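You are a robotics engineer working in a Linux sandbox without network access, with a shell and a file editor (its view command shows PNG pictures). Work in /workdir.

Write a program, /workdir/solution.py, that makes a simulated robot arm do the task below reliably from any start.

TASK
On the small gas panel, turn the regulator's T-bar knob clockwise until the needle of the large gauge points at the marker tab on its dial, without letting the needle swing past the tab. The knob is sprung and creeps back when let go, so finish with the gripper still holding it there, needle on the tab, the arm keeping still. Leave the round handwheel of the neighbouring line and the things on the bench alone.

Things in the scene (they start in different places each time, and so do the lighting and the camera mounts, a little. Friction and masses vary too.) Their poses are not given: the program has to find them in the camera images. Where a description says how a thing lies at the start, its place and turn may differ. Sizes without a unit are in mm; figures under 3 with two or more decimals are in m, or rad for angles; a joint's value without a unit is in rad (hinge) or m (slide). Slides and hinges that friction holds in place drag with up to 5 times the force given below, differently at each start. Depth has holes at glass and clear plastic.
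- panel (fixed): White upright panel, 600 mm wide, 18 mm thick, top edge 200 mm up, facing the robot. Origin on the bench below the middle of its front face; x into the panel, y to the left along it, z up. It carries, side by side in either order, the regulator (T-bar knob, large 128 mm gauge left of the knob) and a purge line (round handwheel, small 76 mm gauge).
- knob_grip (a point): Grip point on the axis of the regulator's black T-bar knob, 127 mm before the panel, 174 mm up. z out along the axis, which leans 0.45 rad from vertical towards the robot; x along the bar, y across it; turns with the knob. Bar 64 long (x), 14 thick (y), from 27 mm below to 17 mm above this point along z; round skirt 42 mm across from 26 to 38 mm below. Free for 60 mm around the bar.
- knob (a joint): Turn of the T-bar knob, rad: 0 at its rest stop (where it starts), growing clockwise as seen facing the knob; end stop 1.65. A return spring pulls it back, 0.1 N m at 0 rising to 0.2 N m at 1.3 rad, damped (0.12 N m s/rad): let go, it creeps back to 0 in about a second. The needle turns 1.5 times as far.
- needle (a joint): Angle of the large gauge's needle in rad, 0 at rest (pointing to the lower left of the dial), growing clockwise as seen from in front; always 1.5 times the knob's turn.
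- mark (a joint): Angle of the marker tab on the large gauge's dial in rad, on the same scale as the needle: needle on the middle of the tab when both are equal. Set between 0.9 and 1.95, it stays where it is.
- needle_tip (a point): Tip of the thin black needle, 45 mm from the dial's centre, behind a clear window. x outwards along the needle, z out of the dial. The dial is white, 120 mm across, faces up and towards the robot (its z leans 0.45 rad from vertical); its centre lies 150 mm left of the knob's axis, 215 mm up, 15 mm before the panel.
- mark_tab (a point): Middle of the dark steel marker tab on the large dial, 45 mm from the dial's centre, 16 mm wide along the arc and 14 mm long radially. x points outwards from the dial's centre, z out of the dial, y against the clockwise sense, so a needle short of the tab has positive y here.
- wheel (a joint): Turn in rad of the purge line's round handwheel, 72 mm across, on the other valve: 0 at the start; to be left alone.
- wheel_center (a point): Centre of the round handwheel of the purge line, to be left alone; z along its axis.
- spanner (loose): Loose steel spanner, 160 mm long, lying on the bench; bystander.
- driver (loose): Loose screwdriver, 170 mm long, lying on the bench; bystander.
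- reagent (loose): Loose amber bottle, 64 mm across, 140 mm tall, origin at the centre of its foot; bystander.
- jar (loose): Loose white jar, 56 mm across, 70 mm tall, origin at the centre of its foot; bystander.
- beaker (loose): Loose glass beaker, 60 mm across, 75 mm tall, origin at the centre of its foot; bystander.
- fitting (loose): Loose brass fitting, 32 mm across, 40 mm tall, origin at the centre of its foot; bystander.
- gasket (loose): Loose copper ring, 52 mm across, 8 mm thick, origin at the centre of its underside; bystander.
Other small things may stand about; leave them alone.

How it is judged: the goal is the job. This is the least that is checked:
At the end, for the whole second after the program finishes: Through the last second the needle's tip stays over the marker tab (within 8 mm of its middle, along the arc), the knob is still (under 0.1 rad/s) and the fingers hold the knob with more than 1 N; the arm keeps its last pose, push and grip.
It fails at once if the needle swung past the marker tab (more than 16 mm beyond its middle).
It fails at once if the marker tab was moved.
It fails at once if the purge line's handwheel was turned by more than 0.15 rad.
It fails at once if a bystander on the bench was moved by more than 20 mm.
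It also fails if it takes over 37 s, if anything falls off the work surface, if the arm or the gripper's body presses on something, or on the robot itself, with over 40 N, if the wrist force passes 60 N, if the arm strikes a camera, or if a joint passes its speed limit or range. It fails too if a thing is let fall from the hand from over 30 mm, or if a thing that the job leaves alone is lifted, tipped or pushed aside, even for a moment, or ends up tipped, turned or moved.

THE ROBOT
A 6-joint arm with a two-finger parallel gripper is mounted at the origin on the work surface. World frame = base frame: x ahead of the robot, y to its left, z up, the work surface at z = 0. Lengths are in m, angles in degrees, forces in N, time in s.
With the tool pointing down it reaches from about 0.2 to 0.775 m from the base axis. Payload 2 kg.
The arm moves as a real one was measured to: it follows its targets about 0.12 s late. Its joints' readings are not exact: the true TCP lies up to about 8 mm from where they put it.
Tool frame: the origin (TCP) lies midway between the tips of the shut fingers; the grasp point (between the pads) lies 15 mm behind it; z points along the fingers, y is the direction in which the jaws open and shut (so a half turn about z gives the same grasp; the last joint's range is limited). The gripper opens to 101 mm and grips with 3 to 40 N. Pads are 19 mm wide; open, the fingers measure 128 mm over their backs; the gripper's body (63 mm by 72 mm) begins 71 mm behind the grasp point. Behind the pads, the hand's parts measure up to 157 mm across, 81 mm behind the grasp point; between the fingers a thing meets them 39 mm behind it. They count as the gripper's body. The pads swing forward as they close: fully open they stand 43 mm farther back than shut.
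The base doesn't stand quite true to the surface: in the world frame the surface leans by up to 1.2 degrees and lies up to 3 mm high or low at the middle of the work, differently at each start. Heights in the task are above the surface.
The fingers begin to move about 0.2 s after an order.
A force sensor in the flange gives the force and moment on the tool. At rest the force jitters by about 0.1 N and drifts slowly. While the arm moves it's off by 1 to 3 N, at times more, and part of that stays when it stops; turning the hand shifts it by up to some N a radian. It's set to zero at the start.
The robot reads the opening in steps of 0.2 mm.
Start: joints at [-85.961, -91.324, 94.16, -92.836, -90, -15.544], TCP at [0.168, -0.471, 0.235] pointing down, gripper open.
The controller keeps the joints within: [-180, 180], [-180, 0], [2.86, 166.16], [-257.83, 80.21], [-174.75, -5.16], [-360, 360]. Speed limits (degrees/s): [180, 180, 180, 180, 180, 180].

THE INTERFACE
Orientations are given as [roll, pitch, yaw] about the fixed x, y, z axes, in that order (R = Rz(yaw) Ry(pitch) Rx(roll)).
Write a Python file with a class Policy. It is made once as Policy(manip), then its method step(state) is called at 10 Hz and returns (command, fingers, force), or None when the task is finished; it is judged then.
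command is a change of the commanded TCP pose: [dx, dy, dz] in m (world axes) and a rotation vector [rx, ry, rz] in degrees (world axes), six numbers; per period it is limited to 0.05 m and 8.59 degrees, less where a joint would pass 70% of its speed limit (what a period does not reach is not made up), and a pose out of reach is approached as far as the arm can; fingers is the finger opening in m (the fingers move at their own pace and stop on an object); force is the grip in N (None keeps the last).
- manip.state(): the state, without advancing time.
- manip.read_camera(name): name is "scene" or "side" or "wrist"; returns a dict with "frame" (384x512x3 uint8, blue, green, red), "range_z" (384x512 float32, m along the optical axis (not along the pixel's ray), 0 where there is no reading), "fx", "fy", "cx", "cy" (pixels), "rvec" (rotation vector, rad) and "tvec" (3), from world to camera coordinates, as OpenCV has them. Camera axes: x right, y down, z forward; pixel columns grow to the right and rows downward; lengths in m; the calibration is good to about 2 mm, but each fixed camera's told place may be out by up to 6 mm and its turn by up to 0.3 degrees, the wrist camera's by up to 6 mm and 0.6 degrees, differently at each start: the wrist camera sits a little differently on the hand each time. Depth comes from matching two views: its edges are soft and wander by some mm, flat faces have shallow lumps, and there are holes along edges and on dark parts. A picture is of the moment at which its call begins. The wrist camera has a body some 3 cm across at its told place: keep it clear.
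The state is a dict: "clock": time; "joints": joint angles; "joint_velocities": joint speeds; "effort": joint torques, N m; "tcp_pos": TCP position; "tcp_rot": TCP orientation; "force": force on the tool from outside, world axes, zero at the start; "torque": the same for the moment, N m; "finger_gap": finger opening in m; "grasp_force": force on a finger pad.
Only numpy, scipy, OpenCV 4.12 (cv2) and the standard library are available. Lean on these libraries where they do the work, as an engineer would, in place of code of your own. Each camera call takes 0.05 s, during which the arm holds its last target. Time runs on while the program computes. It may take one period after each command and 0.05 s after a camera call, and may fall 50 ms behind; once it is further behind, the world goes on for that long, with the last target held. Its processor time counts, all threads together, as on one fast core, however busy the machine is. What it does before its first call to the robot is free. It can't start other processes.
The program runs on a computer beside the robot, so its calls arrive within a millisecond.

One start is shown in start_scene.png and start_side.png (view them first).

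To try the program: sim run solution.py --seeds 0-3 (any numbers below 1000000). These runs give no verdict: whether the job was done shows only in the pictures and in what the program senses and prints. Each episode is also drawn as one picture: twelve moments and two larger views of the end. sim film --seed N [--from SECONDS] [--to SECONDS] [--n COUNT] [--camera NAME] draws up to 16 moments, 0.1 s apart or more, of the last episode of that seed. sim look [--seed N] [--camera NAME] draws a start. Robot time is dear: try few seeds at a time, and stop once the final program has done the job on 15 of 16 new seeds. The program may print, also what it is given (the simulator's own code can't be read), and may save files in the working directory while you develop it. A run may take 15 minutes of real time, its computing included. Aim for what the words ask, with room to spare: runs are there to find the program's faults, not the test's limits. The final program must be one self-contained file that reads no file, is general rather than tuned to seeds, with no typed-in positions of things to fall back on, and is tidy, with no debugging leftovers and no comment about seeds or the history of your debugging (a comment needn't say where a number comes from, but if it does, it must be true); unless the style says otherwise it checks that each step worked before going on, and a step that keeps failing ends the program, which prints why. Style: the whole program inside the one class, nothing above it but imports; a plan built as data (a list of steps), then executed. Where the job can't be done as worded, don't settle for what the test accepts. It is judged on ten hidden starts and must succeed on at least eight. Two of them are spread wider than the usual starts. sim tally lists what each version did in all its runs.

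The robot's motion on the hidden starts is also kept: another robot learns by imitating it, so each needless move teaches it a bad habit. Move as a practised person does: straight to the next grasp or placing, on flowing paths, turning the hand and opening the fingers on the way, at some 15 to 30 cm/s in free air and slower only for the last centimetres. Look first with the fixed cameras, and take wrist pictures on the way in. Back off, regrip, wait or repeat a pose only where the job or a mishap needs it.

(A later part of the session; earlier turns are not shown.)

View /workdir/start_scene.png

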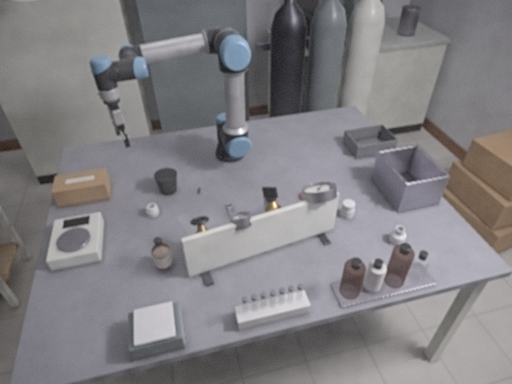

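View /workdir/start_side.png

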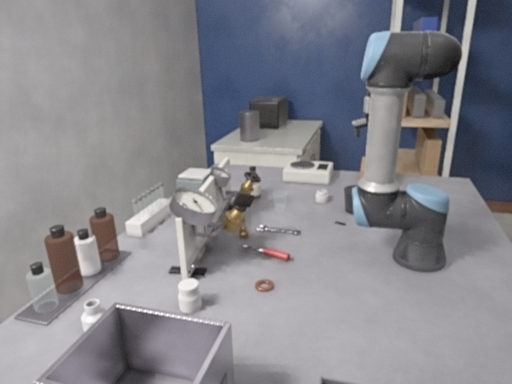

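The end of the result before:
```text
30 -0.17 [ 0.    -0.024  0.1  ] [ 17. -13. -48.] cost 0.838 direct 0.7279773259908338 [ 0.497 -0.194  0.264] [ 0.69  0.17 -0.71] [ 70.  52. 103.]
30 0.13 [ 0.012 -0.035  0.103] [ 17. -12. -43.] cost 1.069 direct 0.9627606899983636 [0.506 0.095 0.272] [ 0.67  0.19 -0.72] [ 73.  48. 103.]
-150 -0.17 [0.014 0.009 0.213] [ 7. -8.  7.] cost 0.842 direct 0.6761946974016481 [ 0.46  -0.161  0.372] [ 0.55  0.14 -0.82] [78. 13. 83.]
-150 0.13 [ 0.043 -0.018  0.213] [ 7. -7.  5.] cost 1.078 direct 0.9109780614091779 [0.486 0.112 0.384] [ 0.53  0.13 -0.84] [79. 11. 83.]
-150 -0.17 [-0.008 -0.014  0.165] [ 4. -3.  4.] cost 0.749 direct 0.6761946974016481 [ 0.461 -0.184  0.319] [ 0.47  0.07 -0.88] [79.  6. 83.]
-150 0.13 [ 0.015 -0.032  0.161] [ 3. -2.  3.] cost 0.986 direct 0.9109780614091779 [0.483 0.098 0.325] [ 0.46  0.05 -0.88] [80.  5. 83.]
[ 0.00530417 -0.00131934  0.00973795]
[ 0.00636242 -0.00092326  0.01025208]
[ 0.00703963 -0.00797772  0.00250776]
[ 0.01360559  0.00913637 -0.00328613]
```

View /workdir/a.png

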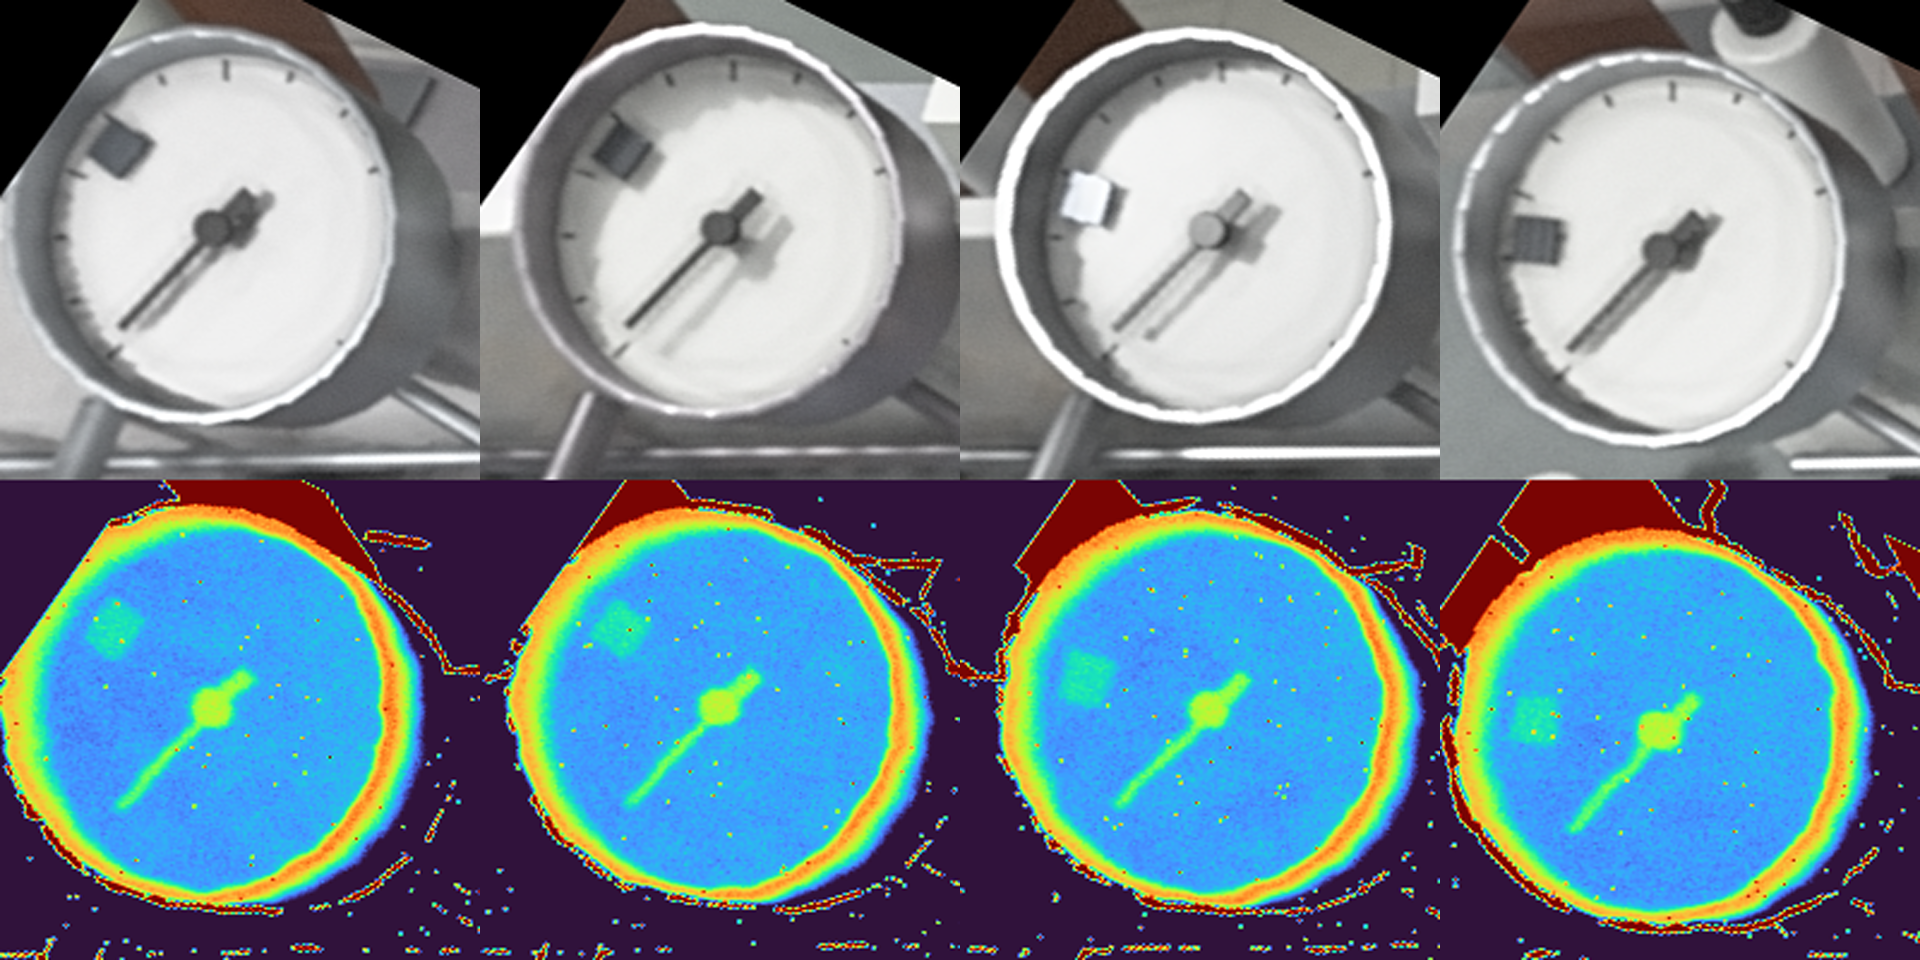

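```bash
cd /workdir; cat > solution.py <<'E'
import cv2
import numpy as np
from scipy.spatial.transform import Rotation


class Policy:
    """Turns the regulator's T-bar until the needle is on the tab, and holds it there.

    The valve frame has z out along the knob's axis (also the dial's normal), x up the
    slope towards the panel and y to the left. Lengths are in m, angles in rad.
    A step of the plan is a generator: it yields robot commands and raises RuntimeError
    if its check fails.
    """

    PERIOD = 0.1
    TRIES = 3
    TIME_LIMIT = 34.0

    # The panel and the regulator.
    PANEL_WIDTH, PANEL_THICKNESS = 0.600, 0.018
    LEAN = 0.45
    DIAL_ON_PANEL = np.array([-0.015, 0.0, 0.215])
    KNOB_FROM_DIAL = np.array([-0.112, -0.150, -0.041])
    BAR_LENGTH, BAR_THICKNESS, BAR_TOP = 0.064, 0.014, 0.017
    TAB_RADIUS, TAB_WIDTH = 0.045, 0.016
    GEARING = 1.5

    # The hand.
    OPEN, READY, GRIP_FORCE = 0.101, 0.038, 40.0
    PAD_WIDTH, GRASP_DEPTH, OPEN_SETBACK = 0.019, 0.015, 0.043

    # The motion. A view is the TCP's offset from the knob and the hand's turn (degrees),
    # in the valve frame, that shows the dial between the open fingers.
    VIEWS = (((0.0, -0.012, 0.150), (6.0, -7.0, -148.0)),
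             ((0.03, 0.03, 0.170), (4.0, -4.0, -138.0)),
             ((0.05, 0.06, 0.200), (0.0, -4.0, -138.0)))
    HOVER = 0.045
    SPEED, ACCELERATION, SPIN = 0.27, 0.6, 1.2
    TURN_RATE = 1.0
    BUMP_FORCE, YIELD_FORCE, YIELD_GAIN, STRAIN_FORCE = 15.0, 5.0, 2e-5, 35.0

    def __init__(self, manip):
        self.manip = manip
        # Name, action, and the step to go back to if the action fails.
        self.plan = [
            ("find the regulator", self.find_regulator, "find the regulator"),
            ("calibrate the wrist camera", self.calibrate_wrist, "calibrate the wrist camera"),
            ("swing in", self.swing_in, "swing in"),
            ("read the dial", self.read_dial, "swing in"),
            ("line up", self.line_up, "line up"),
            ("sight the bar", self.sight_bar, "line up"),
            ("straddle the bar", self.straddle_bar, "line up"),
            ("grip", self.grip, "line up"),
            ("turn", self.turn, "line up"),
            ("check the needle", self.check_needle, "turn"),
        ]
        self.failures = {name: 0 for name, _, _ in self.plan}
        self.runner = self.execute()
        self.fingers = self.OPEN
        self.velocity = np.zeros(3)
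        self.at_knob = False

    def step(self, state):
        self.state = state
        if state["clock"] > self.TIME_LIMIT:
            print("Stopped: out of time.")
            return None
        return next(self.runner, None)

    def execute(self):
        self.position, self.rotation = self.measured_pose()
        names = [name for name, _, _ in self.plan]
        index = 0
        while index < len(self.plan):
            name, action, fallback = self.plan[index]
            try:
                yield from action() or ()
                index += 1
            except RuntimeError as error:
                self.failures[name] += 1
                print(f"Step '{name}' failed: {error}.")
                if self.failures[name] >= self.TRIES:
                    print(f"Stopped: step '{name}' keeps failing.")
                    return
                index = names.index(fallback)
                yield from self.settle()
                if fallback != "turn":
                    self.position, self.rotation = self.measured_pose()
                    yield from self.let_go()
        print("Done: holding the knob with the needle on the tab.")

    @staticmethod
    def require(condition, complaint):
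        if not condition:
            raise RuntimeError(complaint)

    # ------------------------------------------------------------------ steps

    def find_regulator(self):
        """Places the valve frame, the dial and the knob roughly, from the fixed cameras."""
        scene, self.side_at_rest = (self.manip.read_camera(name) for name in ("scene", "side"))
        behind, beside = (self.over_bench(self.cloud(shot)) for shot in (scene, self.side_at_rest))
        origin, panel = self.fit_panel(behind)
        self.valve = panel * Rotation.from_euler("y", -self.LEAN)
        middle = origin + panel.apply(self.DIAL_ON_PANEL)

        # Only the large gauge reaches this far up the slope, above the panel's top edge.
        x, y, z = self.in_valve(np.vstack([behind, beside]), middle).T
        y = y[(x > 0.025) & (x < 0.075) & (abs(y) < 0.35) & (abs(z) < 0.025)]
        self.require(len(y) > 100, "no large gauge on the panel")
        gauge = y[self.densest(y, 0.11)]
        self.require(len(gauge) > 0.6 * len(y), "the two gauges cannot be told apart")
        self.dial = middle + panel.apply([0.0, np.mean(np.percentile(gauge, [3, 97])), 0.0])
        self.knob = self.dial + panel.apply(self.KNOB_FROM_DIAL)

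    def calibrate_wrist(self):
        """Finds the wrist camera's mounting error from where it sees the open fingers."""
        self.camera_error = np.zeros(3)
        position, rotation = self.measured_pose()
        points = rotation.inv().apply(self.cloud(self.manip.read_camera("wrist")) - position)
        points = points[(abs(points - [0.0, 0.0, -self.OPEN_SETBACK]) < [0.025, 0.075, 0.03]).all(1)]
        corners = []
        for side in (-1, 1):
            finger = points[points[:, 1] * side > 0]
            self.require(len(finger) > 300, "a finger is not in view")
            tip = np.percentile(finger[:, 2], 97)
            finger = finger[finger[:, 2] > tip - 0.02]
            front = np.percentile(finger[:, 0], 80)
            pad = finger[finger[:, 0] < front - 0.003]
            self.require(len(pad) > 50, "a pad is not in view")
            corners.append([front, np.median(pad[:, 1]), tip])
        error = np.mean(corners, axis=0) - [self.PAD_WIDTH / 2, 0.0, -self.OPEN_SETBACK]
        self.require(np.linalg.norm(error) < 0.015, "the fingers are not where they should be")
        self.camera_error = error

    def swing_in(self):
        """Arcs round the base to the view of the dial, already heading down to the knob."""
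        offset, angles = self.VIEWS[self.failures["read the dial"]]
        goal = self.knob + self.valve.apply(offset)
        tilt = Rotation.from_rotvec([*angles[:2], 0.0], degrees=True)
        rotation = self.valve * tilt * Rotation.from_euler("xz", [180.0, angles[2]], degrees=True)
        heading = self.unit(self.unit(goal - self.position) - 0.8 * self.axis())
        yield from self.glide(goal, rotation, self.SPEED, 0.16 * heading)

    def read_dial(self):
        """Measures the angle from the needle to the tab, and the bar's place, in one picture."""
        shot = self.manip.read_camera("wrist")
        relief = self.dial_relief(shot)
        hub = relief[(relief[:, 2] > 0.005) & (np.hypot(*relief[:, :2].T) < 0.03), :2]
        self.require(len(hub) > 30, "the needle's hub is not in view")
        centre = hub[np.argmax((np.linalg.norm(hub[:, None] - hub, axis=2) < 0.006).sum(1))]
        for _ in range(5):
            centre = hub[np.linalg.norm(hub - centre, axis=1) < 0.008].mean(0)
        self.dial = self.dial + self.valve.apply([*centre, 0.0])

        # Bearings run clockwise from the bottom of the dial.
        x, y = (relief[:, :2] - centre).T
        radius, bearing = np.hypot(x, y), np.arctan2(y, -x)
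        shaft = bearing[(radius > 0.021) & (radius < 0.036)]
        self.require(len(shaft) > 10, "the needle is not in view")
        self.needle_rest = shaft[self.densest(shaft, 0.2)].mean()
        ahead = bearing[(abs(radius - self.TAB_RADIUS) < 0.007) & (relief[:, 2] < 0.007)]
        ahead = (ahead - self.needle_rest) % (2 * np.pi)
        ahead = ahead[(ahead > 0.4) & (ahead < 2.5)]
        self.require(len(ahead) > 50, "the tab is not in view")
        width = self.TAB_WIDTH / self.TAB_RADIUS
        tab = ahead[self.densest(ahead, 1.4 * width)]
        self.require(0.65 * width < np.ptp(np.percentile(tab, [5, 95])) < 1.25 * width,
                     "the tab is not seen whole")
        self.mark = tab.mean()
        self.wanted_turn = self.mark / self.GEARING
        print(f"The tab is {self.mark:.3f} rad ahead of the needle.")
        self.fit_bar(shot)

    def line_up(self):
        """Comes onto the knob's axis, jaws across the bar and narrowed."""
        self.fingers = self.READY
        yield from self.glide(self.knob + self.HOVER * self.axis(), self.grasp, 0.18, -0.10 * self.axis())

    def sight_bar(self):
        self.fit_bar(self.manip.read_camera("wrist"))

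    def straddle_bar(self):
        self.at_knob = True
        yield from self.glide(self.knob - self.GRASP_DEPTH * self.axis(), self.grasp, 0.10, np.zeros(3))

    def grip(self):
        self.free_force = self.state["force"]
        self.fingers = 0.0
        for _ in range(15):
            gap = self.state["finger_gap"]
            yield self.yielding_command(self.grasp)
            if self.state["grasp_force"] > self.GRIP_FORCE / 2 and gap - self.state["finger_gap"] < 3e-4:
                break
        self.require_bar_held()
        self.turned = 0.0

    def turn(self):
        """Turns the hand about the knob's axis, easing in and out."""
        start, change = self.turned, self.wanted_turn - self.turned
        count = max(5, int(np.ceil(1.5 * abs(change) / self.TURN_RATE / self.PERIOD)))
        for share in self.ease(np.arange(1, count + 1) / count):
            self.turned = start + change * share
            yield self.yielding_command(self.grasp * Rotation.from_euler("z", self.turned))
            self.require_bar_held()
        yield from self.settle()

    def check_needle(self):
        self.require_bar_held()

    def require_bar_held(self):
        self.require(abs(self.state["finger_gap"] - self.BAR_THICKNESS) < 0.003
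                     and self.state["grasp_force"] > 5.0, "the bar is not held squarely")

    def let_go(self):
        """Frees the knob, if the fingers are round it, and draws back along its axis."""
        if self.at_knob:
            self.at_knob = False
            self.fingers = self.OPEN
            for _ in range(15):
                yield self.command(self.position, self.rotation)
            yield from self.glide(self.position + 0.08 * self.axis(), self.rotation, 0.15, np.zeros(3))

    # ----------------------------------------------------------------- motion

    def measured_pose(self):
        return (np.array(self.state["tcp_pos"]),
                Rotation.from_euler("xyz", self.state["tcp_rot"], degrees=True))

    def command(self, position, rotation):
        """The order that takes the commanded pose to the given one."""
        change = np.r_[position - self.position, (rotation * self.rotation.inv()).as_rotvec(degrees=True)]
        self.position, self.rotation = position, rotation
        return change, self.fingers, self.GRIP_FORCE

    def yielding_command(self, rotation):
        """Takes the given orientation while giving way to any marked force from the knob."""
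        force = self.state["force"] - self.free_force
        size = np.linalg.norm(force)
        self.require(size < self.STRAIN_FORCE, "the knob strains the wrist")
        give = self.YIELD_GAIN * force * (1.0 - self.YIELD_FORCE / max(size, self.YIELD_FORCE))
        return self.command(self.position + give, rotation)

    def glide(self, goal, rotation, speed, end_velocity):
        """Follows a Bezier curve that leaves at the present velocity and arrives at end_velocity."""
        start, start_rotation, start_force = self.position, self.rotation, self.state["force"]
        reach = np.linalg.norm(goal - start)
        handles = (start, start + reach / 3 * self.unit(self.velocity),
                   goal - min(reach / 3, 0.15) * self.unit(end_velocity), goal)
        t = np.linspace(0.0, 1.0, 200)[:, None]
        weights = ((1 - t) ** 3, 3 * t * (1 - t) ** 2, 3 * t ** 2 * (1 - t), t ** 3)
        curve = sum(weight * handle for weight, handle in zip(weights, handles))
        pieces = np.linalg.norm(np.diff(curve, axis=0), axis=1) + 1e-9
        along = np.r_[0.0, np.cumsum(pieces)]
        rising = np.sqrt(self.velocity @ self.velocity + 2 * self.ACCELERATION * along)
        falling = np.sqrt(end_velocity @ end_velocity + 2 * self.ACCELERATION * (along[-1] - along))
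        speeds = np.minimum(speed, np.minimum(rising, falling))
        times = np.r_[0.0, np.cumsum(2 * pieces / (speeds[1:] + speeds[:-1]))]

        spin = (rotation * start_rotation.inv()).as_rotvec()
        count = max(2, round(max(times[-1], 1.5 * np.linalg.norm(spin) / self.SPIN) / self.PERIOD))
        for share in np.arange(1, count + 1) / count:
            position = np.array([np.interp(share * times[-1], times, column) for column in curve.T])
            yield self.command(position, Rotation.from_rotvec(spin * self.ease(share)) * start_rotation)
            self.require(np.linalg.norm(self.state["force"] - start_force) < self.BUMP_FORCE,
                         "the hand bumped into something")
        self.velocity = end_velocity
        lag = np.linalg.norm(self.position - self.state["tcp_pos"])
        self.require(lag < 0.006 + 0.16 * np.linalg.norm(end_velocity), "the arm fell short of its goal")

    def settle(self):
        """Holds the commanded pose until the arm is still."""
        self.velocity = np.zeros(3)
        for _ in range(10):
            yield self.command(self.position, self.rotation)
            if np.abs(self.state["joint_velocities"]).max() < 0.5:
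                return

    # ------------------------------------------------------------- perception

    def fit_panel(self, points):
        """The panel's origin and orientation, from points of the bench and of the panel's back."""
        self.require(len(points) > 5000, "the bench is not in view")
        slope = self.fit_plane(points[::5], 0.0, (0.03, 0.015, 0.008, 0.005))
        up = self.unit(np.array([-slope[0], -slope[1], 1.0]))
        height = points @ up - slope[2]
        feet = (points - np.outer(height, up))[(height > 0.05) & (height < 0.17)]
        self.require(len(feet) > 500, "nothing stands on the bench")

        # Seen from above, the panel is the line with the most points on it.
        lines = (self.densest(feet[::4, :2] @ [np.cos(yaw), np.sin(yaw)], 0.012)
                 for yaw in np.radians(np.arange(-60, 61, 1.5)))
        back = feet[::4][max(lines, key=np.sum)]
        for _ in range(3):
            middle = np.median(back, axis=0)
            left = np.linalg.svd(back - back.mean(0), full_matrices=False)[2][0]
            left *= np.sign(left[1])
            inward = np.cross(left, up)
            back = feet[(abs((feet - back.mean(0)) @ inward) < 0.008)
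                        & (abs((feet - middle) @ left) < 0.6 * self.PANEL_WIDTH)]
        ends = np.percentile((back - back.mean(0)) @ left, [0.5, 99.5])
        self.require(abs(np.ptp(ends) - self.PANEL_WIDTH) < 0.13, "no panel of the right width")
        origin = back.mean(0) + ends.mean() * left - self.PANEL_THICKNESS * inward
        return origin, Rotation.from_matrix(np.column_stack([inward, left, up]))

    def dial_relief(self, shot):
        """Lays the valve frame on the dial's face; returns the points that stand out of it."""
        points = self.in_valve(self.wrist_cloud(shot), self.dial)
        points = points[(np.hypot(*points[:, :2].T) < 0.09) & (abs(points[:, 2]) < 0.04)]
        inner = points[np.hypot(*points[:, :2].T) < 0.045]
        self.require(len(inner) > 1500, "the dial is not in view")
        slope = self.fit_plane(inner, np.median(inner[:, 2]), (0.004, 0.002, 0.0015))
        self.require(np.hypot(*slope[:2]) < 0.1, "the dial does not lean as the panel says")
        face = points[abs(points[:, 2] - points[:, :2] @ slope[:2] - slope[2]) < 0.001]
        points = self.dial + self.valve.apply(points)
        self.dial = self.dial + self.valve.apply(face.mean(0))
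        self.valve = self.valve * Rotation.from_rotvec([slope[1], -slope[0], 0.0])
        points = self.in_valve(points, self.dial)
        return points[(points[:, 2] > 0.002) & (points[:, 2] < 0.012)]

    def fit_bar(self, shot):
        """Sets the knob's place and the grasp's orientation from the top face of the bar."""
        world = self.wrist_cloud(shot)
        points = self.in_valve(world, self.knob)
        position, rotation = self.measured_pose()
        beyond_fingers = (world - position) @ rotation.apply([0.0, 0.0, 1.0]) > 0.005
        points = points[beyond_fingers & (np.hypot(*points[:, :2].T) < 0.06) & (abs(points[:, 2] - 0.02) < 0.04)]
        self.require(len(points) > 200, "the bar is not in view")
        points = points[points[:, 2] > np.percentile(points[:, 2], 95) - 0.008]
        level = np.median(points[self.densest(points[:, 2], 0.003), 2])
        top = points[abs(points[:, 2] - level) < 0.002, :2]
        axes = np.linalg.svd(top - top.mean(0), full_matrices=False)[2]
        edges = np.percentile(top @ axes.T, [2, 98], axis=0)
        length, thickness = np.ptp(edges, axis=0)
        self.require(abs(length - self.BAR_LENGTH) < 0.01 and abs(thickness - self.BAR_THICKNESS) < 0.005,
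                     "the bar is not seen whole")
        self.knob = self.knob + self.valve.apply([*(edges.mean(0) @ axes), level - self.BAR_TOP])
        yaw = np.arctan2(axes[0, 1], axes[0, 0])
        grasps = (self.valve * Rotation.from_euler("xz", [np.pi, yaw + half]) for half in (0.0, np.pi))
        self.grasp = min(grasps, key=lambda grasp: (grasp * self.rotation.inv()).magnitude())

    def wrist_cloud(self, shot):
        return self.cloud(shot) - self.measured_pose()[1].apply(self.camera_error)

    def axis(self):
        return self.valve.apply([0.0, 0.0, 1.0])

    def in_valve(self, points, origin):
        return (points - origin) @ self.valve.as_matrix()

    @staticmethod
    def cloud(shot):
        """The depth picture's points in world coordinates."""
        row, column = np.nonzero(shot["range_z"] > 0)
        depth = shot["range_z"][row, column]
        points = np.column_stack([(column - shot["cx"]) / shot["fx"] * depth,
                                  (row - shot["cy"]) / shot["fy"] * depth, depth])
        return (points - shot["tvec"]) @ cv2.Rodrigues(shot["rvec"])[0]

    @staticmethod
    def over_bench(points):
        x, y, z = points.T
        return points[(x > 0.2) & (np.hypot(x, y) < 1.0) & (z > -0.04) & (z < 0.3)]

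    @staticmethod
    def fit_plane(points, level, tolerances):
        """Coefficients of z = a x + b y + c, refitted to ever closer points from z = level."""
        basis = np.column_stack([points[:, :2], np.ones(len(points))])
        slope = np.array([0.0, 0.0, level])
        for tolerance in tolerances:
            close = abs(points[:, 2] - basis @ slope) < tolerance
            slope = np.linalg.lstsq(basis[close], points[close, 2], rcond=None)[0]
        return slope

    @staticmethod
    def densest(values, width):
        """Mask of the values in the fullest window of the given width."""
        ordered = np.sort(values)
        low = ordered[np.argmax(np.searchsorted(ordered, ordered + width) - np.arange(len(ordered)))]
        return (values >= low) & (values <= low + width)

    @staticmethod
    def unit(vector):
        return vector / max(np.linalg.norm(vector), 1e-9)

    @staticmethod
    def ease(share):
        return share * share * (3 - 2 * share)
E
cat > wrap.txt <<'E'

import pickle,time
Base=Policy
class Spy:
    def __init__(s,m,p): s.m=m;s.p=p
    def read_camera(s,n):
        c=s.m.read_camera(n);s.p.shots.append((n,c,s.p.state));return c
    def state(s): return s.m.state()
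class Policy(Base):
    def __init__(s,m):
        s.shots=[];s.trace=[];s.raw=m;super().__init__(Spy(m,s))
    def fit_bar(s,shot):
        k=s.knob;super().fit_bar(shot)
        print('bar shift',(s.valve.inv().apply(s.knob-k)*1e3).round(1),'yaw %.1f'%(s.valve.inv()*s.grasp).as_euler('xyz',degrees=True)[2])
    def step(s,st):
        t=time.process_time();r=super().step(st);s.trace.append((st,r,time.process_time()-t))
        if r is None:
            ex={n:s.raw.read_camera(n) for n in('side','scene','wrist')}
            v={k:x for k,x in s.__dict__.items() if isinstance(x,(float,np.ndarray,Rotation))}
            print('knob',s.knob.round(3),'cam',(s.camera_error*1e3).round(1),'rest %.3f'%v.get('needle_rest',0),'gap',st['finger_gap'],'F',(st['force']-v.get('free_force',0)).round(1),'t',st['clock'],'cpu %.3f'%max(x[2] for x in s.trace),'id %d'%(s.knob[0]*1e5))
            pickle.dump(dict(shots=s.shots,trace=s.trace,end=ex,v=v),open('d/r_%d.pkl'%(s.knob[0]*1e5),'wb'))
        return r
E
cat solution.py wrap.txt > dev.py; sim run dev.py --seeds 0-2
```

```text
seed 0: ran (7.7 s)
  peaks (forces smoothed over 0.04 s; joint_speed as a share of its limit): {'wrist_N': 14.47, 'joint_speed': 0.63}
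  printed:
    The tab is 0.789 rad ahead of the needle.
    bar shift [ 2.8  0.1 -7.9] yaw -144.1
    bar shift [-0.2  1.8  0.1] yaw -144.9
    Done: holding the knob with the needle on the tab.
    knob [0.551 0.148 0.186] cam [-2.5  2.4 -0.4] rest 0.859 gap 0.01309 F [-4.2  0.9  1.1] t 6.25 cpu 0.114 id 55136
seed 1: ran (7.4 s)
  peaks (forces smoothed over 0.04 s; joint_speed as a share of its limit): {'wrist_N': 13.6, 'joint_speed': 0.36}
  printed:
    The tab is 1.369 rad ahead of the needle.
    bar shift [ 6.4 -2.6  8.8] yaw -144.7
    bar shift [0.7 0.8 0.7] yaw -144.3
    Done: holding the knob with the needle on the tab.
    knob [ 0.603 -0.154  0.179] cam [-2.1 -3.4  0.2] rest 0.862 gap 0.01309 F [-3.7  6.2 -0.3] t 5.95 cpu 0.097 id 60323
seed 2: ran (7.0 s)
  peaks (forces smoothed over 0.04 s; joint_speed as a share of its limit): {'wrist_N': 6.18, 'joint_speed': 0.52}
  printed:
    The tab is 0.947 rad ahead of the needle.
    bar shift [ 8.2 -5.3  5.2] yaw -145.9
    bar shift [0.4 0.3 0.5] yaw -145.2
    Done: holding the knob with the needle on the tab.
    knob [ 0.538 -0.091  0.178] cam [-4.3  1.4  1.3] rest 0.879 gap 0.01309 F [-3.1  4.   2.3] t 5.55 cpu 0.111 id 53758
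seed 0 drawn, picture: /workdir/pics/film_15_0.png
seed 1 drawn, picture: /workdir/pics/film_15_1.png
seed 2 drawn, picture: /workdir/pics/film_15_2.png
3 run
```

```bash
cd /workdir; cat > h.py <<'E'
import glob,pickle,cv2,numpy as np,sys
from solution import Policy
rows=[]
for f in sorted(glob.glob('d/r_*.pkl'))[:4]:
    D=pickle.load(open(f,'rb'));p=Policy(None);p.__dict__.update(D['v'])
    n,c,st=D['shots'][3];p.state=st
    Q=p.in_valve(p.wrist_cloud(c),p.dial);Q=Q[(abs(Q[:,:2])<.075).all(1)&(abs(Q[:,2])<.03)]
    im=np.zeros((384,384,3),'u1');col=cv2.applyColorMap(np.clip(Q[:,2]*1.5e4+50,0,255).astype('u1')[:,None],cv2.COLORMAP_TURBO)[:,0]
    for q,k in zip(Q,col):cv2.circle(im,(int(192-q[1]*2500),int(192-q[0]*2500)),1,k.tolist(),-1)
    for a in(p.needle_rest,p.needle_rest+p.mark):cv2.line(im,(192,192),(int(192-150*np.sin(a)),int(192+150*np.cos(a))),(255,255,255))
    rows.append(np.hstack([c['frame'],im,D['shots'][4][1]['frame'],D['end']['wrist']['frame']]))
    print(f)
    for st,r,t in D['trace'][-36:]:
        R=Policy.measured_pose(type('x',(),dict(state=st)))[1]
        print('%.2f'%st['clock'],R.inv().apply(st['force']-p.free_force).round(1),R.inv().apply(st['torque']).round(2),'%.4f %.1f'%(st['finger_gap'],st['grasp_force']),(p.valve.inv().apply(st['tcp_pos']-p.knob)*1e3).round(1),'%.3f'%(p.grasp.inv()*R).as_rotvec()[2],'%.3f'%t)
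cv2.imwrite('a.png',np.vstack(rows))
E
python3 h.py
```

View /workdir/a.png

View /workdir/pics/film_15_0.png

```text
d/r_53758.pkl
1.95 [ 0.9  1.2 -1.1] [-0.38  0.76 -0.05] 0.1008 0.0 [-51.4 -88.6 186.4] -0.105 0.001
2.05 [-0.2 -0.6 -0.5] [-0.39  0.79 -0.05] 0.1008 0.0 [-39.  -66.  178.6] -0.045 0.000
2.15 [ 0.3  0.4 -0.3] [-0.41  0.8  -0.05] 0.1008 0.0 [-27.1 -44.3 168.7] 0.001 0.000
2.25 [ 0.4  0.5 -1. ] [-0.42  0.77 -0.05] 0.1008 0.0 [-16.8 -25.2 157.3] 0.030 0.064
2.40 [ 0.2  0.9 -1.7] [-0.37  0.87 -0.05] 0.1008 0.0 [ -7.7  -8.1 143.2] 0.046 0.000
2.50 [-0.   0.4 -0.8] [-0.39  0.81 -0.04] 0.1008 0.0 [ -3.5  -1.2 130.5] 0.045 0.000
2.60 [-0.8  0.3 -0.8] [-0.4   0.76 -0.04] 0.0946 0.0 [ -0.9   2.6 113.9] 0.040 0.001
2.70 [ 0.1  0.3 -0.7] [-0.4   0.71 -0.04] 0.0847 0.0 [ 0.1  3.1 96. ] 0.032 0.000
2.80 [0.7 1.  0.4] [-0.41  0.66 -0.06] 0.0716 0.0 [ 0.2  2.  77.9] 0.024 0.000
2.90 [-0.1  1.7 -0.2] [-0.42  0.63 -0.05] 0.0559 0.0 [-0.1  0.6 60.8] 0.017 0.031
3.05 [-0.2 -0.4 -1.1] [-0.43  0.61 -0.05] 0.0380 0.0 [-0.4 -0.1 44.6] 0.013 0.000
3.15 [-1.1 -0.3 -0.9] [-0.43  0.62 -0.04] 0.0380 0.0 [-0.3 -0.3 35.8] 0.012 0.000
3.25 [-0.   0.2 -0.9] [-0.44  0.62 -0.04] 0.0380 0.0 [-0.3 -0.3 26.3] 0.010 0.000
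3.35 [-0.9 -0.7 -0.8] [-0.43  0.63 -0.05] 0.0380 0.0 [-0.2 -0.3 16.6] 0.008 0.000
3.45 [-0.4  1.  -1. ] [-0.43  0.62 -0.05] 0.0380 0.0 [-0.1 -0.2  7. ] 0.005 0.000
3.55 [-0.9  0.4 -0.5] [-0.44  0.63 -0.05] 0.0380 0.0 [-0.1 -0.1 -2.5] 0.003 0.000
3.65 [0. 0. 0.] [-0.43  0.62 -0.04] 0.0380 0.0 [ -0.2  -0.  -10.2] 0.001 0.000
3.75 [-0.2  0.6 -1. ] [-0.43  0.61 -0.05] 0.0380 0.0 [ -0.2   0.  -13.9] 0.000 0.000
3.85 [-0.5  0.5 -1.3] [-0.44  0.62 -0.05] 0.0380 0.0 [ -0.1   0.  -14.8] 0.000 0.000
3.95 [-0.6  0.4 -1.1] [-0.44  0.62 -0.05] 0.0266 0.0 [ -0.   0. -15.] 0.000 0.000
4.05 [-0.4 -1.5 -3.4] [ 0.58  0.68 -0.06] 0.0140 3.0 [ -0.   0. -15.] 0.000 0.000
4.15 [ 1.   1.3 -6.2] [-0.64  1.17 -0.12] 0.0131 34.6 [  0.1  -0.1 -14.8] -0.000 0.000
4.25 [ 1.1  1.2 -5.7] [-0.61  1.15 -0.11] 0.0131 34.6 [  0.1  -0.1 -14.8] -0.000 0.000
4.35 [ 0.8  1.  -5.1] [-0.56  1.1  -0.16] 0.0131 34.5 [  0.1  -0.1 -14.8] 0.003 0.000
4.45 [ 0.4  1.5 -4.9] [-0.53  1.08 -0.2 ] 0.0131 34.5 [  0.1  -0.1 -14.8] 0.022 0.000
4.55 [ 1.   1.4 -4.9] [-0.58  1.09 -0.23] 0.0131 34.5 [  0.1  -0.1 -14.8] 0.066 0.000
4.65 [ 1.3  1.  -5.4] [-0.63  1.16 -0.27] 0.0131 34.5 [  0.1  -0.  -14.8] 0.132 0.000
4.75 [ 1.6  2.2 -5.3] [-0.68  1.22 -0.29] 0.0131 34.6 [  0.1   0.  -14.8] 0.214 0.000
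4.85 [ 1.9  3.  -4.9] [-0.71  1.25 -0.31] 0.0131 34.6 [  0.    0.1 -14.8] 0.304 0.000
4.95 [ 2.5  3.  -4.8] [-0.72  1.26 -0.29] 0.0131 34.5 [  0.    0.1 -14.8] 0.396 0.000
5.05 [ 3.1  3.1 -5. ] [-0.74  1.25 -0.29] 0.0131 34.5 [  0.    0.2 -14.8] 0.480 0.000
5.15 [ 2.7  2.7 -4.3] [-0.72  1.19 -0.27] 0.0131 34.4 [ -0.    0.3 -14.8] 0.551 0.000
5.25 [ 2.1  3.7 -3.7] [-0.7   1.1  -0.25] 0.0131 34.3 [ -0.    0.3 -14.8] 0.599 0.000
5.35 [ 2.4  3.6 -3.7] [-0.71  1.07 -0.22] 0.0131 34.3 [ -0.    0.3 -14.8] 0.623 0.000
5.45 [ 2.2  3.5 -3.6] [-0.72  1.05 -0.21] 0.0131 34.2 [ -0.    0.4 -14.8] 0.629 0.000
5.55 [ 2.4  3.4 -3.7] [-0.71  1.07 -0.2 ] 0.0131 34.2 [ -0.    0.4 -14.8] 0.630 0.000
d/r_55136.pkl
2.65 [-0.  -0.3 -1.3] [-0.02  0.72 -0.04] 0.1008 0.0 [ -32.6 -131.8  194.1] -0.074 0.000
2.75 [-0.1  0.5 -0.2] [-0.02  0.74 -0.06] 0.1008 0.0 [ -24.9 -106.4  190.4] -0.032 0.000
2.85 [ 0.2 -1.9 -2.2] [-0.02  0.75 -0.04] 0.1008 0.0 [-17.2 -81.1 185.2] 0.003 0.000
2.95 [-0.5 -0.8 -2.1] [-0.02  0.72 -0.06] 0.1008 0.0 [ -9.9 -56.6 178.1] 0.029 0.000
3.05 [ 0.  -1.7 -2.3] [-0.06  0.67 -0.06] 0.1008 0.0 [ -3.7 -34.9 168.9] 0.045 0.086
3.20 [ 1.1 -1.3 -2.6] [ 0.01  0.77 -0.05] 0.1008 0.0 [  1.4 -15.4 156.7] 0.054 0.000
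3.30 [ 0.6 -1.1 -1.7] [-0.04  0.73 -0.06] 0.1008 0.0 [  3.7  -6.6 145.1] 0.051 0.000
3.40 [ 0.7 -1.  -2.7] [-0.05  0.71 -0.06] 0.0946 0.0 [  4.5  -0.9 129.3] 0.042 0.000
3.50 [-0.2 -0.2 -0.5] [-0.08  0.65 -0.05] 0.0847 0.0 [  4.1   1.4 112.1] 0.030 0.000
3.60 [ 1.5 -0.1 -0.7] [-0.08  0.63 -0.05] 0.0716 0.0 [ 3.1  1.4 94.6] 0.016 0.000
3.70 [ 0.4 -1.1 -1.4] [-0.11  0.59 -0.04] 0.0559 0.0 [ 1.9  0.3 77.1] 0.003 0.000
3.80 [ 0.  -1.2 -0.8] [-0.12  0.56 -0.04] 0.0391 0.0 [ 0.9 -0.9 60.5] -0.007 0.044
3.95 [ 0.4 -0.1 -1.1] [-0.13  0.55 -0.04] 0.0380 0.0 [ 0.3 -1.7 44.9] -0.013 0.000
4.05 [ 0.4 -0.5 -1. ] [-0.14  0.55 -0.05] 0.0380 0.0 [ 0.3 -1.6 36.2] -0.013 0.000
4.15 [ 0.6 -0.6 -0.9] [-0.15  0.55 -0.04] 0.0380 0.0 [ 0.3 -1.4 26.6] -0.011 0.000
4.25 [ 0.2 -1.3 -1.3] [-0.12  0.54 -0.06] 0.0380 0.0 [ 0.2 -1.2 16.9] -0.009 0.001
4.35 [ 1.1 -1.1 -0.3] [-0.13  0.57 -0.05] 0.0380 0.0 [ 0.2 -0.8  7.1] -0.006 0.000
4.45 [ 0.2 -0.3 -0.2] [-0.12  0.57 -0.05] 0.0380 0.0 [ 0.1 -0.5 -2.4] -0.003 0.000
4.55 [0. 0. 0.] [-0.14  0.56 -0.05] 0.0380 0.0 [ -0.1  -0.2 -10.2] -0.001 0.000
4.65 [ 0.5 -0.5 -0.5] [-0.12  0.56 -0.04] 0.0380 0.0 [ -0.1  -0.1 -13.9] -0.000 0.000
4.75 [ 0.6 -0.9 -1.2] [-0.13  0.56 -0.05] 0.0380 0.0 [ -0.1  -0.  -14.8] -0.000 0.000
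4.85 [ 0.7 -0.8 -0.7] [-0.13  0.56 -0.05] 0.0266 0.0 [ -0.  -0. -15.] -0.000 0.000
4.95 [  3.5  13.6 -14.1] [-4.79  1.66 -0.02] 0.0142 6.8 [ -0.2   0.4 -15. ] -0.000 0.000
5.05 [ 3.9  5.7 -9.9] [-2.41  1.56  0.02] 0.0133 33.5 [ -0.5   0.8 -14.7] -0.001 0.000
5.15 [ 2.2  5.  -5.9] [-2.14  0.97  0.  ] 0.0133 33.9 [ -0.5   0.9 -14.6] -0.001 0.000
5.25 [ 1.2  3.6 -3.8] [-1.94  0.6  -0.15] 0.0131 34.1 [ -0.6   0.9 -14.6] 0.004 0.000
5.35 [-0.2  3.9 -3.3] [-1.85  0.48 -0.19] 0.0131 34.2 [ -0.6   0.9 -14.6] 0.028 0.000
5.45 [ 0.7  3.4 -3.2] [-1.78  0.57 -0.23] 0.0131 34.2 [ -0.6   0.9 -14.6] 0.082 0.000
5.55 [ 0.6  3.2 -3.8] [-1.73  0.78 -0.28] 0.0131 34.3 [ -0.7   0.9 -14.6] 0.160 0.000
5.65 [ 2.1  2.3 -3.7] [-1.62  0.99 -0.3 ] 0.0131 34.4 [ -0.7   0.9 -14.6] 0.252 0.000
5.75 [ 2.1  1.2 -3.2] [-1.51  1.17 -0.3 ] 0.0131 34.5 [ -0.7   0.9 -14.6] 0.345 0.000
5.85 [ 2.7  0.8 -2.7] [-1.39  1.33 -0.3 ] 0.0131 34.6 [ -0.7   0.9 -14.6] 0.427 0.001
5.95 [ 2.3  0.3 -2.9] [-1.3   1.42 -0.27] 0.0131 34.6 [ -0.7   0.9 -14.6] 0.486 0.000
6.05 [ 3.3  0.3 -3.2] [-1.27  1.47 -0.24] 0.0131 34.6 [ -0.7   0.9 -14.6] 0.515 0.000
6.15 [ 3.2  0.3 -2.7] [-1.26  1.48 -0.22] 0.0131 34.6 [ -0.7   0.9 -14.6] 0.523 0.000
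6.25 [ 3.3  0.3 -2.9] [-1.25  1.47 -0.23] 0.0131 34.6 [ -0.7   0.9 -14.6] 0.525 0.000
d/r_60323.pkl
2.40 [ 0.2 -0.9 -1.7] [-0.36  0.9   0.03] 0.1008 0.0 [ -6.1 -12.6 139.4] 0.063 0.000
2.50 [-0.5 -0.2 -0.4] [-0.34  0.84  0.04] 0.1008 0.0 [  0.   -8.6 126.6] 0.060 0.000
2.60 [-0.3  0.4 -0.9] [-0.37  0.8   0.04] 0.0946 0.0 [  3.   -5.1 110.4] 0.051 0.000
2.70 [-0.1 -0.9 -1.5] [-0.41  0.74  0.04] 0.0847 0.0 [ 3.1 -2.9 93.2] 0.038 0.000
2.80 [-0.5 -0.6 -2. ] [-0.46  0.7   0.04] 0.0716 0.0 [ 1.8 -1.6 75.9] 0.025 0.000
2.90 [-0.4  0.6 -0.7] [-0.49  0.65  0.06] 0.0559 0.0 [ 0.3 -1.  59.6] 0.014 0.034
3.05 [ 0.1 -0.7 -1. ] [-0.47  0.64  0.05] 0.0380 0.0 [-0.6 -0.7 44.2] 0.008 0.000
3.15 [-0.8 -0.5 -1.4] [-0.47  0.64  0.05] 0.0380 0.0 [-0.5 -0.8 35.6] 0.007 0.000
3.25 [-0.9 -0.1 -0. ] [-0.47  0.63  0.04] 0.0380 0.0 [-0.5 -0.7 26.1] 0.006 0.000
3.35 [ 0.7 -0.3 -1.2] [-0.47  0.64  0.04] 0.0380 0.0 [-0.4 -0.6 16.5] 0.005 0.000
3.45 [-0.7 -0.2 -1.6] [-0.47  0.64  0.04] 0.0380 0.0 [-0.3 -0.5  6.8] 0.003 0.000
3.55 [-0.6  0.1 -0.5] [-0.48  0.64  0.05] 0.0380 0.0 [-0.2 -0.3 -2.6] 0.002 0.000
3.65 [0. 0. 0.] [-0.48  0.65  0.04] 0.0380 0.0 [ -0.2  -0.  -10.3] 0.001 0.000
3.75 [-0.9 -0.5 -0.1] [-0.48  0.63  0.05] 0.0380 0.0 [ -0.1   0.1 -13.9] 0.000 0.000
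3.85 [-0.6  0.1 -0.6] [-0.48  0.63  0.05] 0.0380 0.0 [ -0.1   0.  -14.8] 0.000 0.000
3.95 [-0.4 -0.1 -0.8] [-0.48  0.65  0.06] 0.0266 0.0 [ -0.   0. -15.] 0.000 0.000
4.05 [  0.3  12.1 -13.8] [-4.56  0.94  0.13] 0.0142 6.3 [ -0.    0.1 -15. ] 0.000 0.000
4.15 [ 0.6  6.4 -9.3] [-2.69  1.02  0.31] 0.0133 33.5 [ -0.2   0.3 -14.8] 0.000 0.000
4.25 [ 0.3  4.  -5.3] [-1.87  0.84  0.3 ] 0.0133 33.8 [ -0.3   0.4 -14.7] 0.000 0.000
4.35 [-0.   3.  -3.7] [-1.43  0.79  0.21] 0.0131 34.0 [ -0.3   0.4 -14.7] 0.003 0.000
4.45 [ 0.6  2.2 -3.1] [-1.3   0.86 -0.1 ] 0.0131 34.1 [ -0.3   0.4 -14.7] 0.017 0.000
4.55 [-0.3  2.2 -3.2] [-1.33  0.95 -0.11] 0.0131 34.1 [ -0.3   0.4 -14.7] 0.052 0.000
4.65 [ 0.7  2.2 -3.6] [-1.39  1.06 -0.16] 0.0131 34.2 [ -0.3   0.4 -14.7] 0.105 0.000
4.75 [ 0.6  3.6 -4.3] [-1.46  1.19 -0.17] 0.0131 34.2 [ -0.4   0.4 -14.7] 0.176 0.000
4.85 [ 1.3  4.1 -4.5] [-1.5   1.38 -0.21] 0.0131 34.3 [ -0.4   0.5 -14.7] 0.258 0.001
4.95 [ 3.2  4.6 -4.5] [-1.49  1.52 -0.22] 0.0131 34.3 [ -0.4   0.5 -14.7] 0.349 0.000
5.05 [ 3.9  5.7 -4.8] [-1.42  1.65 -0.24] 0.0131 34.3 [ -0.4   0.5 -14.7] 0.445 0.000
5.15 [ 3.3  5.4 -4.4] [-1.25  1.71 -0.26] 0.0131 34.3 [ -0.4   0.6 -14.7] 0.541 0.000
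5.25 [ 4.3  6.2 -2.3] [-1.07  1.66 -0.26] 0.0131 34.1 [ -0.4   0.7 -14.7] 0.633 0.000
5.35 [ 4.1  4.8 -2.7] [-0.91  1.62 -0.27] 0.0131 34.1 [ -0.5   0.7 -14.7] 0.718 0.000
5.45 [ 4.1  5.5 -1.8] [-0.79  1.56 -0.26] 0.0131 34.2 [ -0.5   0.8 -14.7] 0.792 0.000
5.55 [ 3.5  5.7 -1.6] [-0.71  1.48 -0.24] 0.0131 34.2 [ -0.5   0.8 -14.7] 0.850 0.000
5.65 [ 4.3  5.8 -0.6] [-0.64  1.41 -0.22] 0.0131 34.3 [ -0.5   0.9 -14.7] 0.888 0.000
5.75 [ 3.9  6.1 -0.9] [-0.59  1.34 -0.21] 0.0131 34.3 [ -0.5   0.9 -14.7] 0.906 0.000
5.85 [ 3.9  5.6 -0.9] [-0.59  1.32 -0.2 ] 0.0131 34.3 [ -0.5   0.9 -14.7] 0.911 0.000
5.95 [ 4.2  5.8 -0.9] [-0.6   1.31 -0.19] 0.0131 34.3 [ -0.5   0.9 -14.7] 0.912 0.000
```

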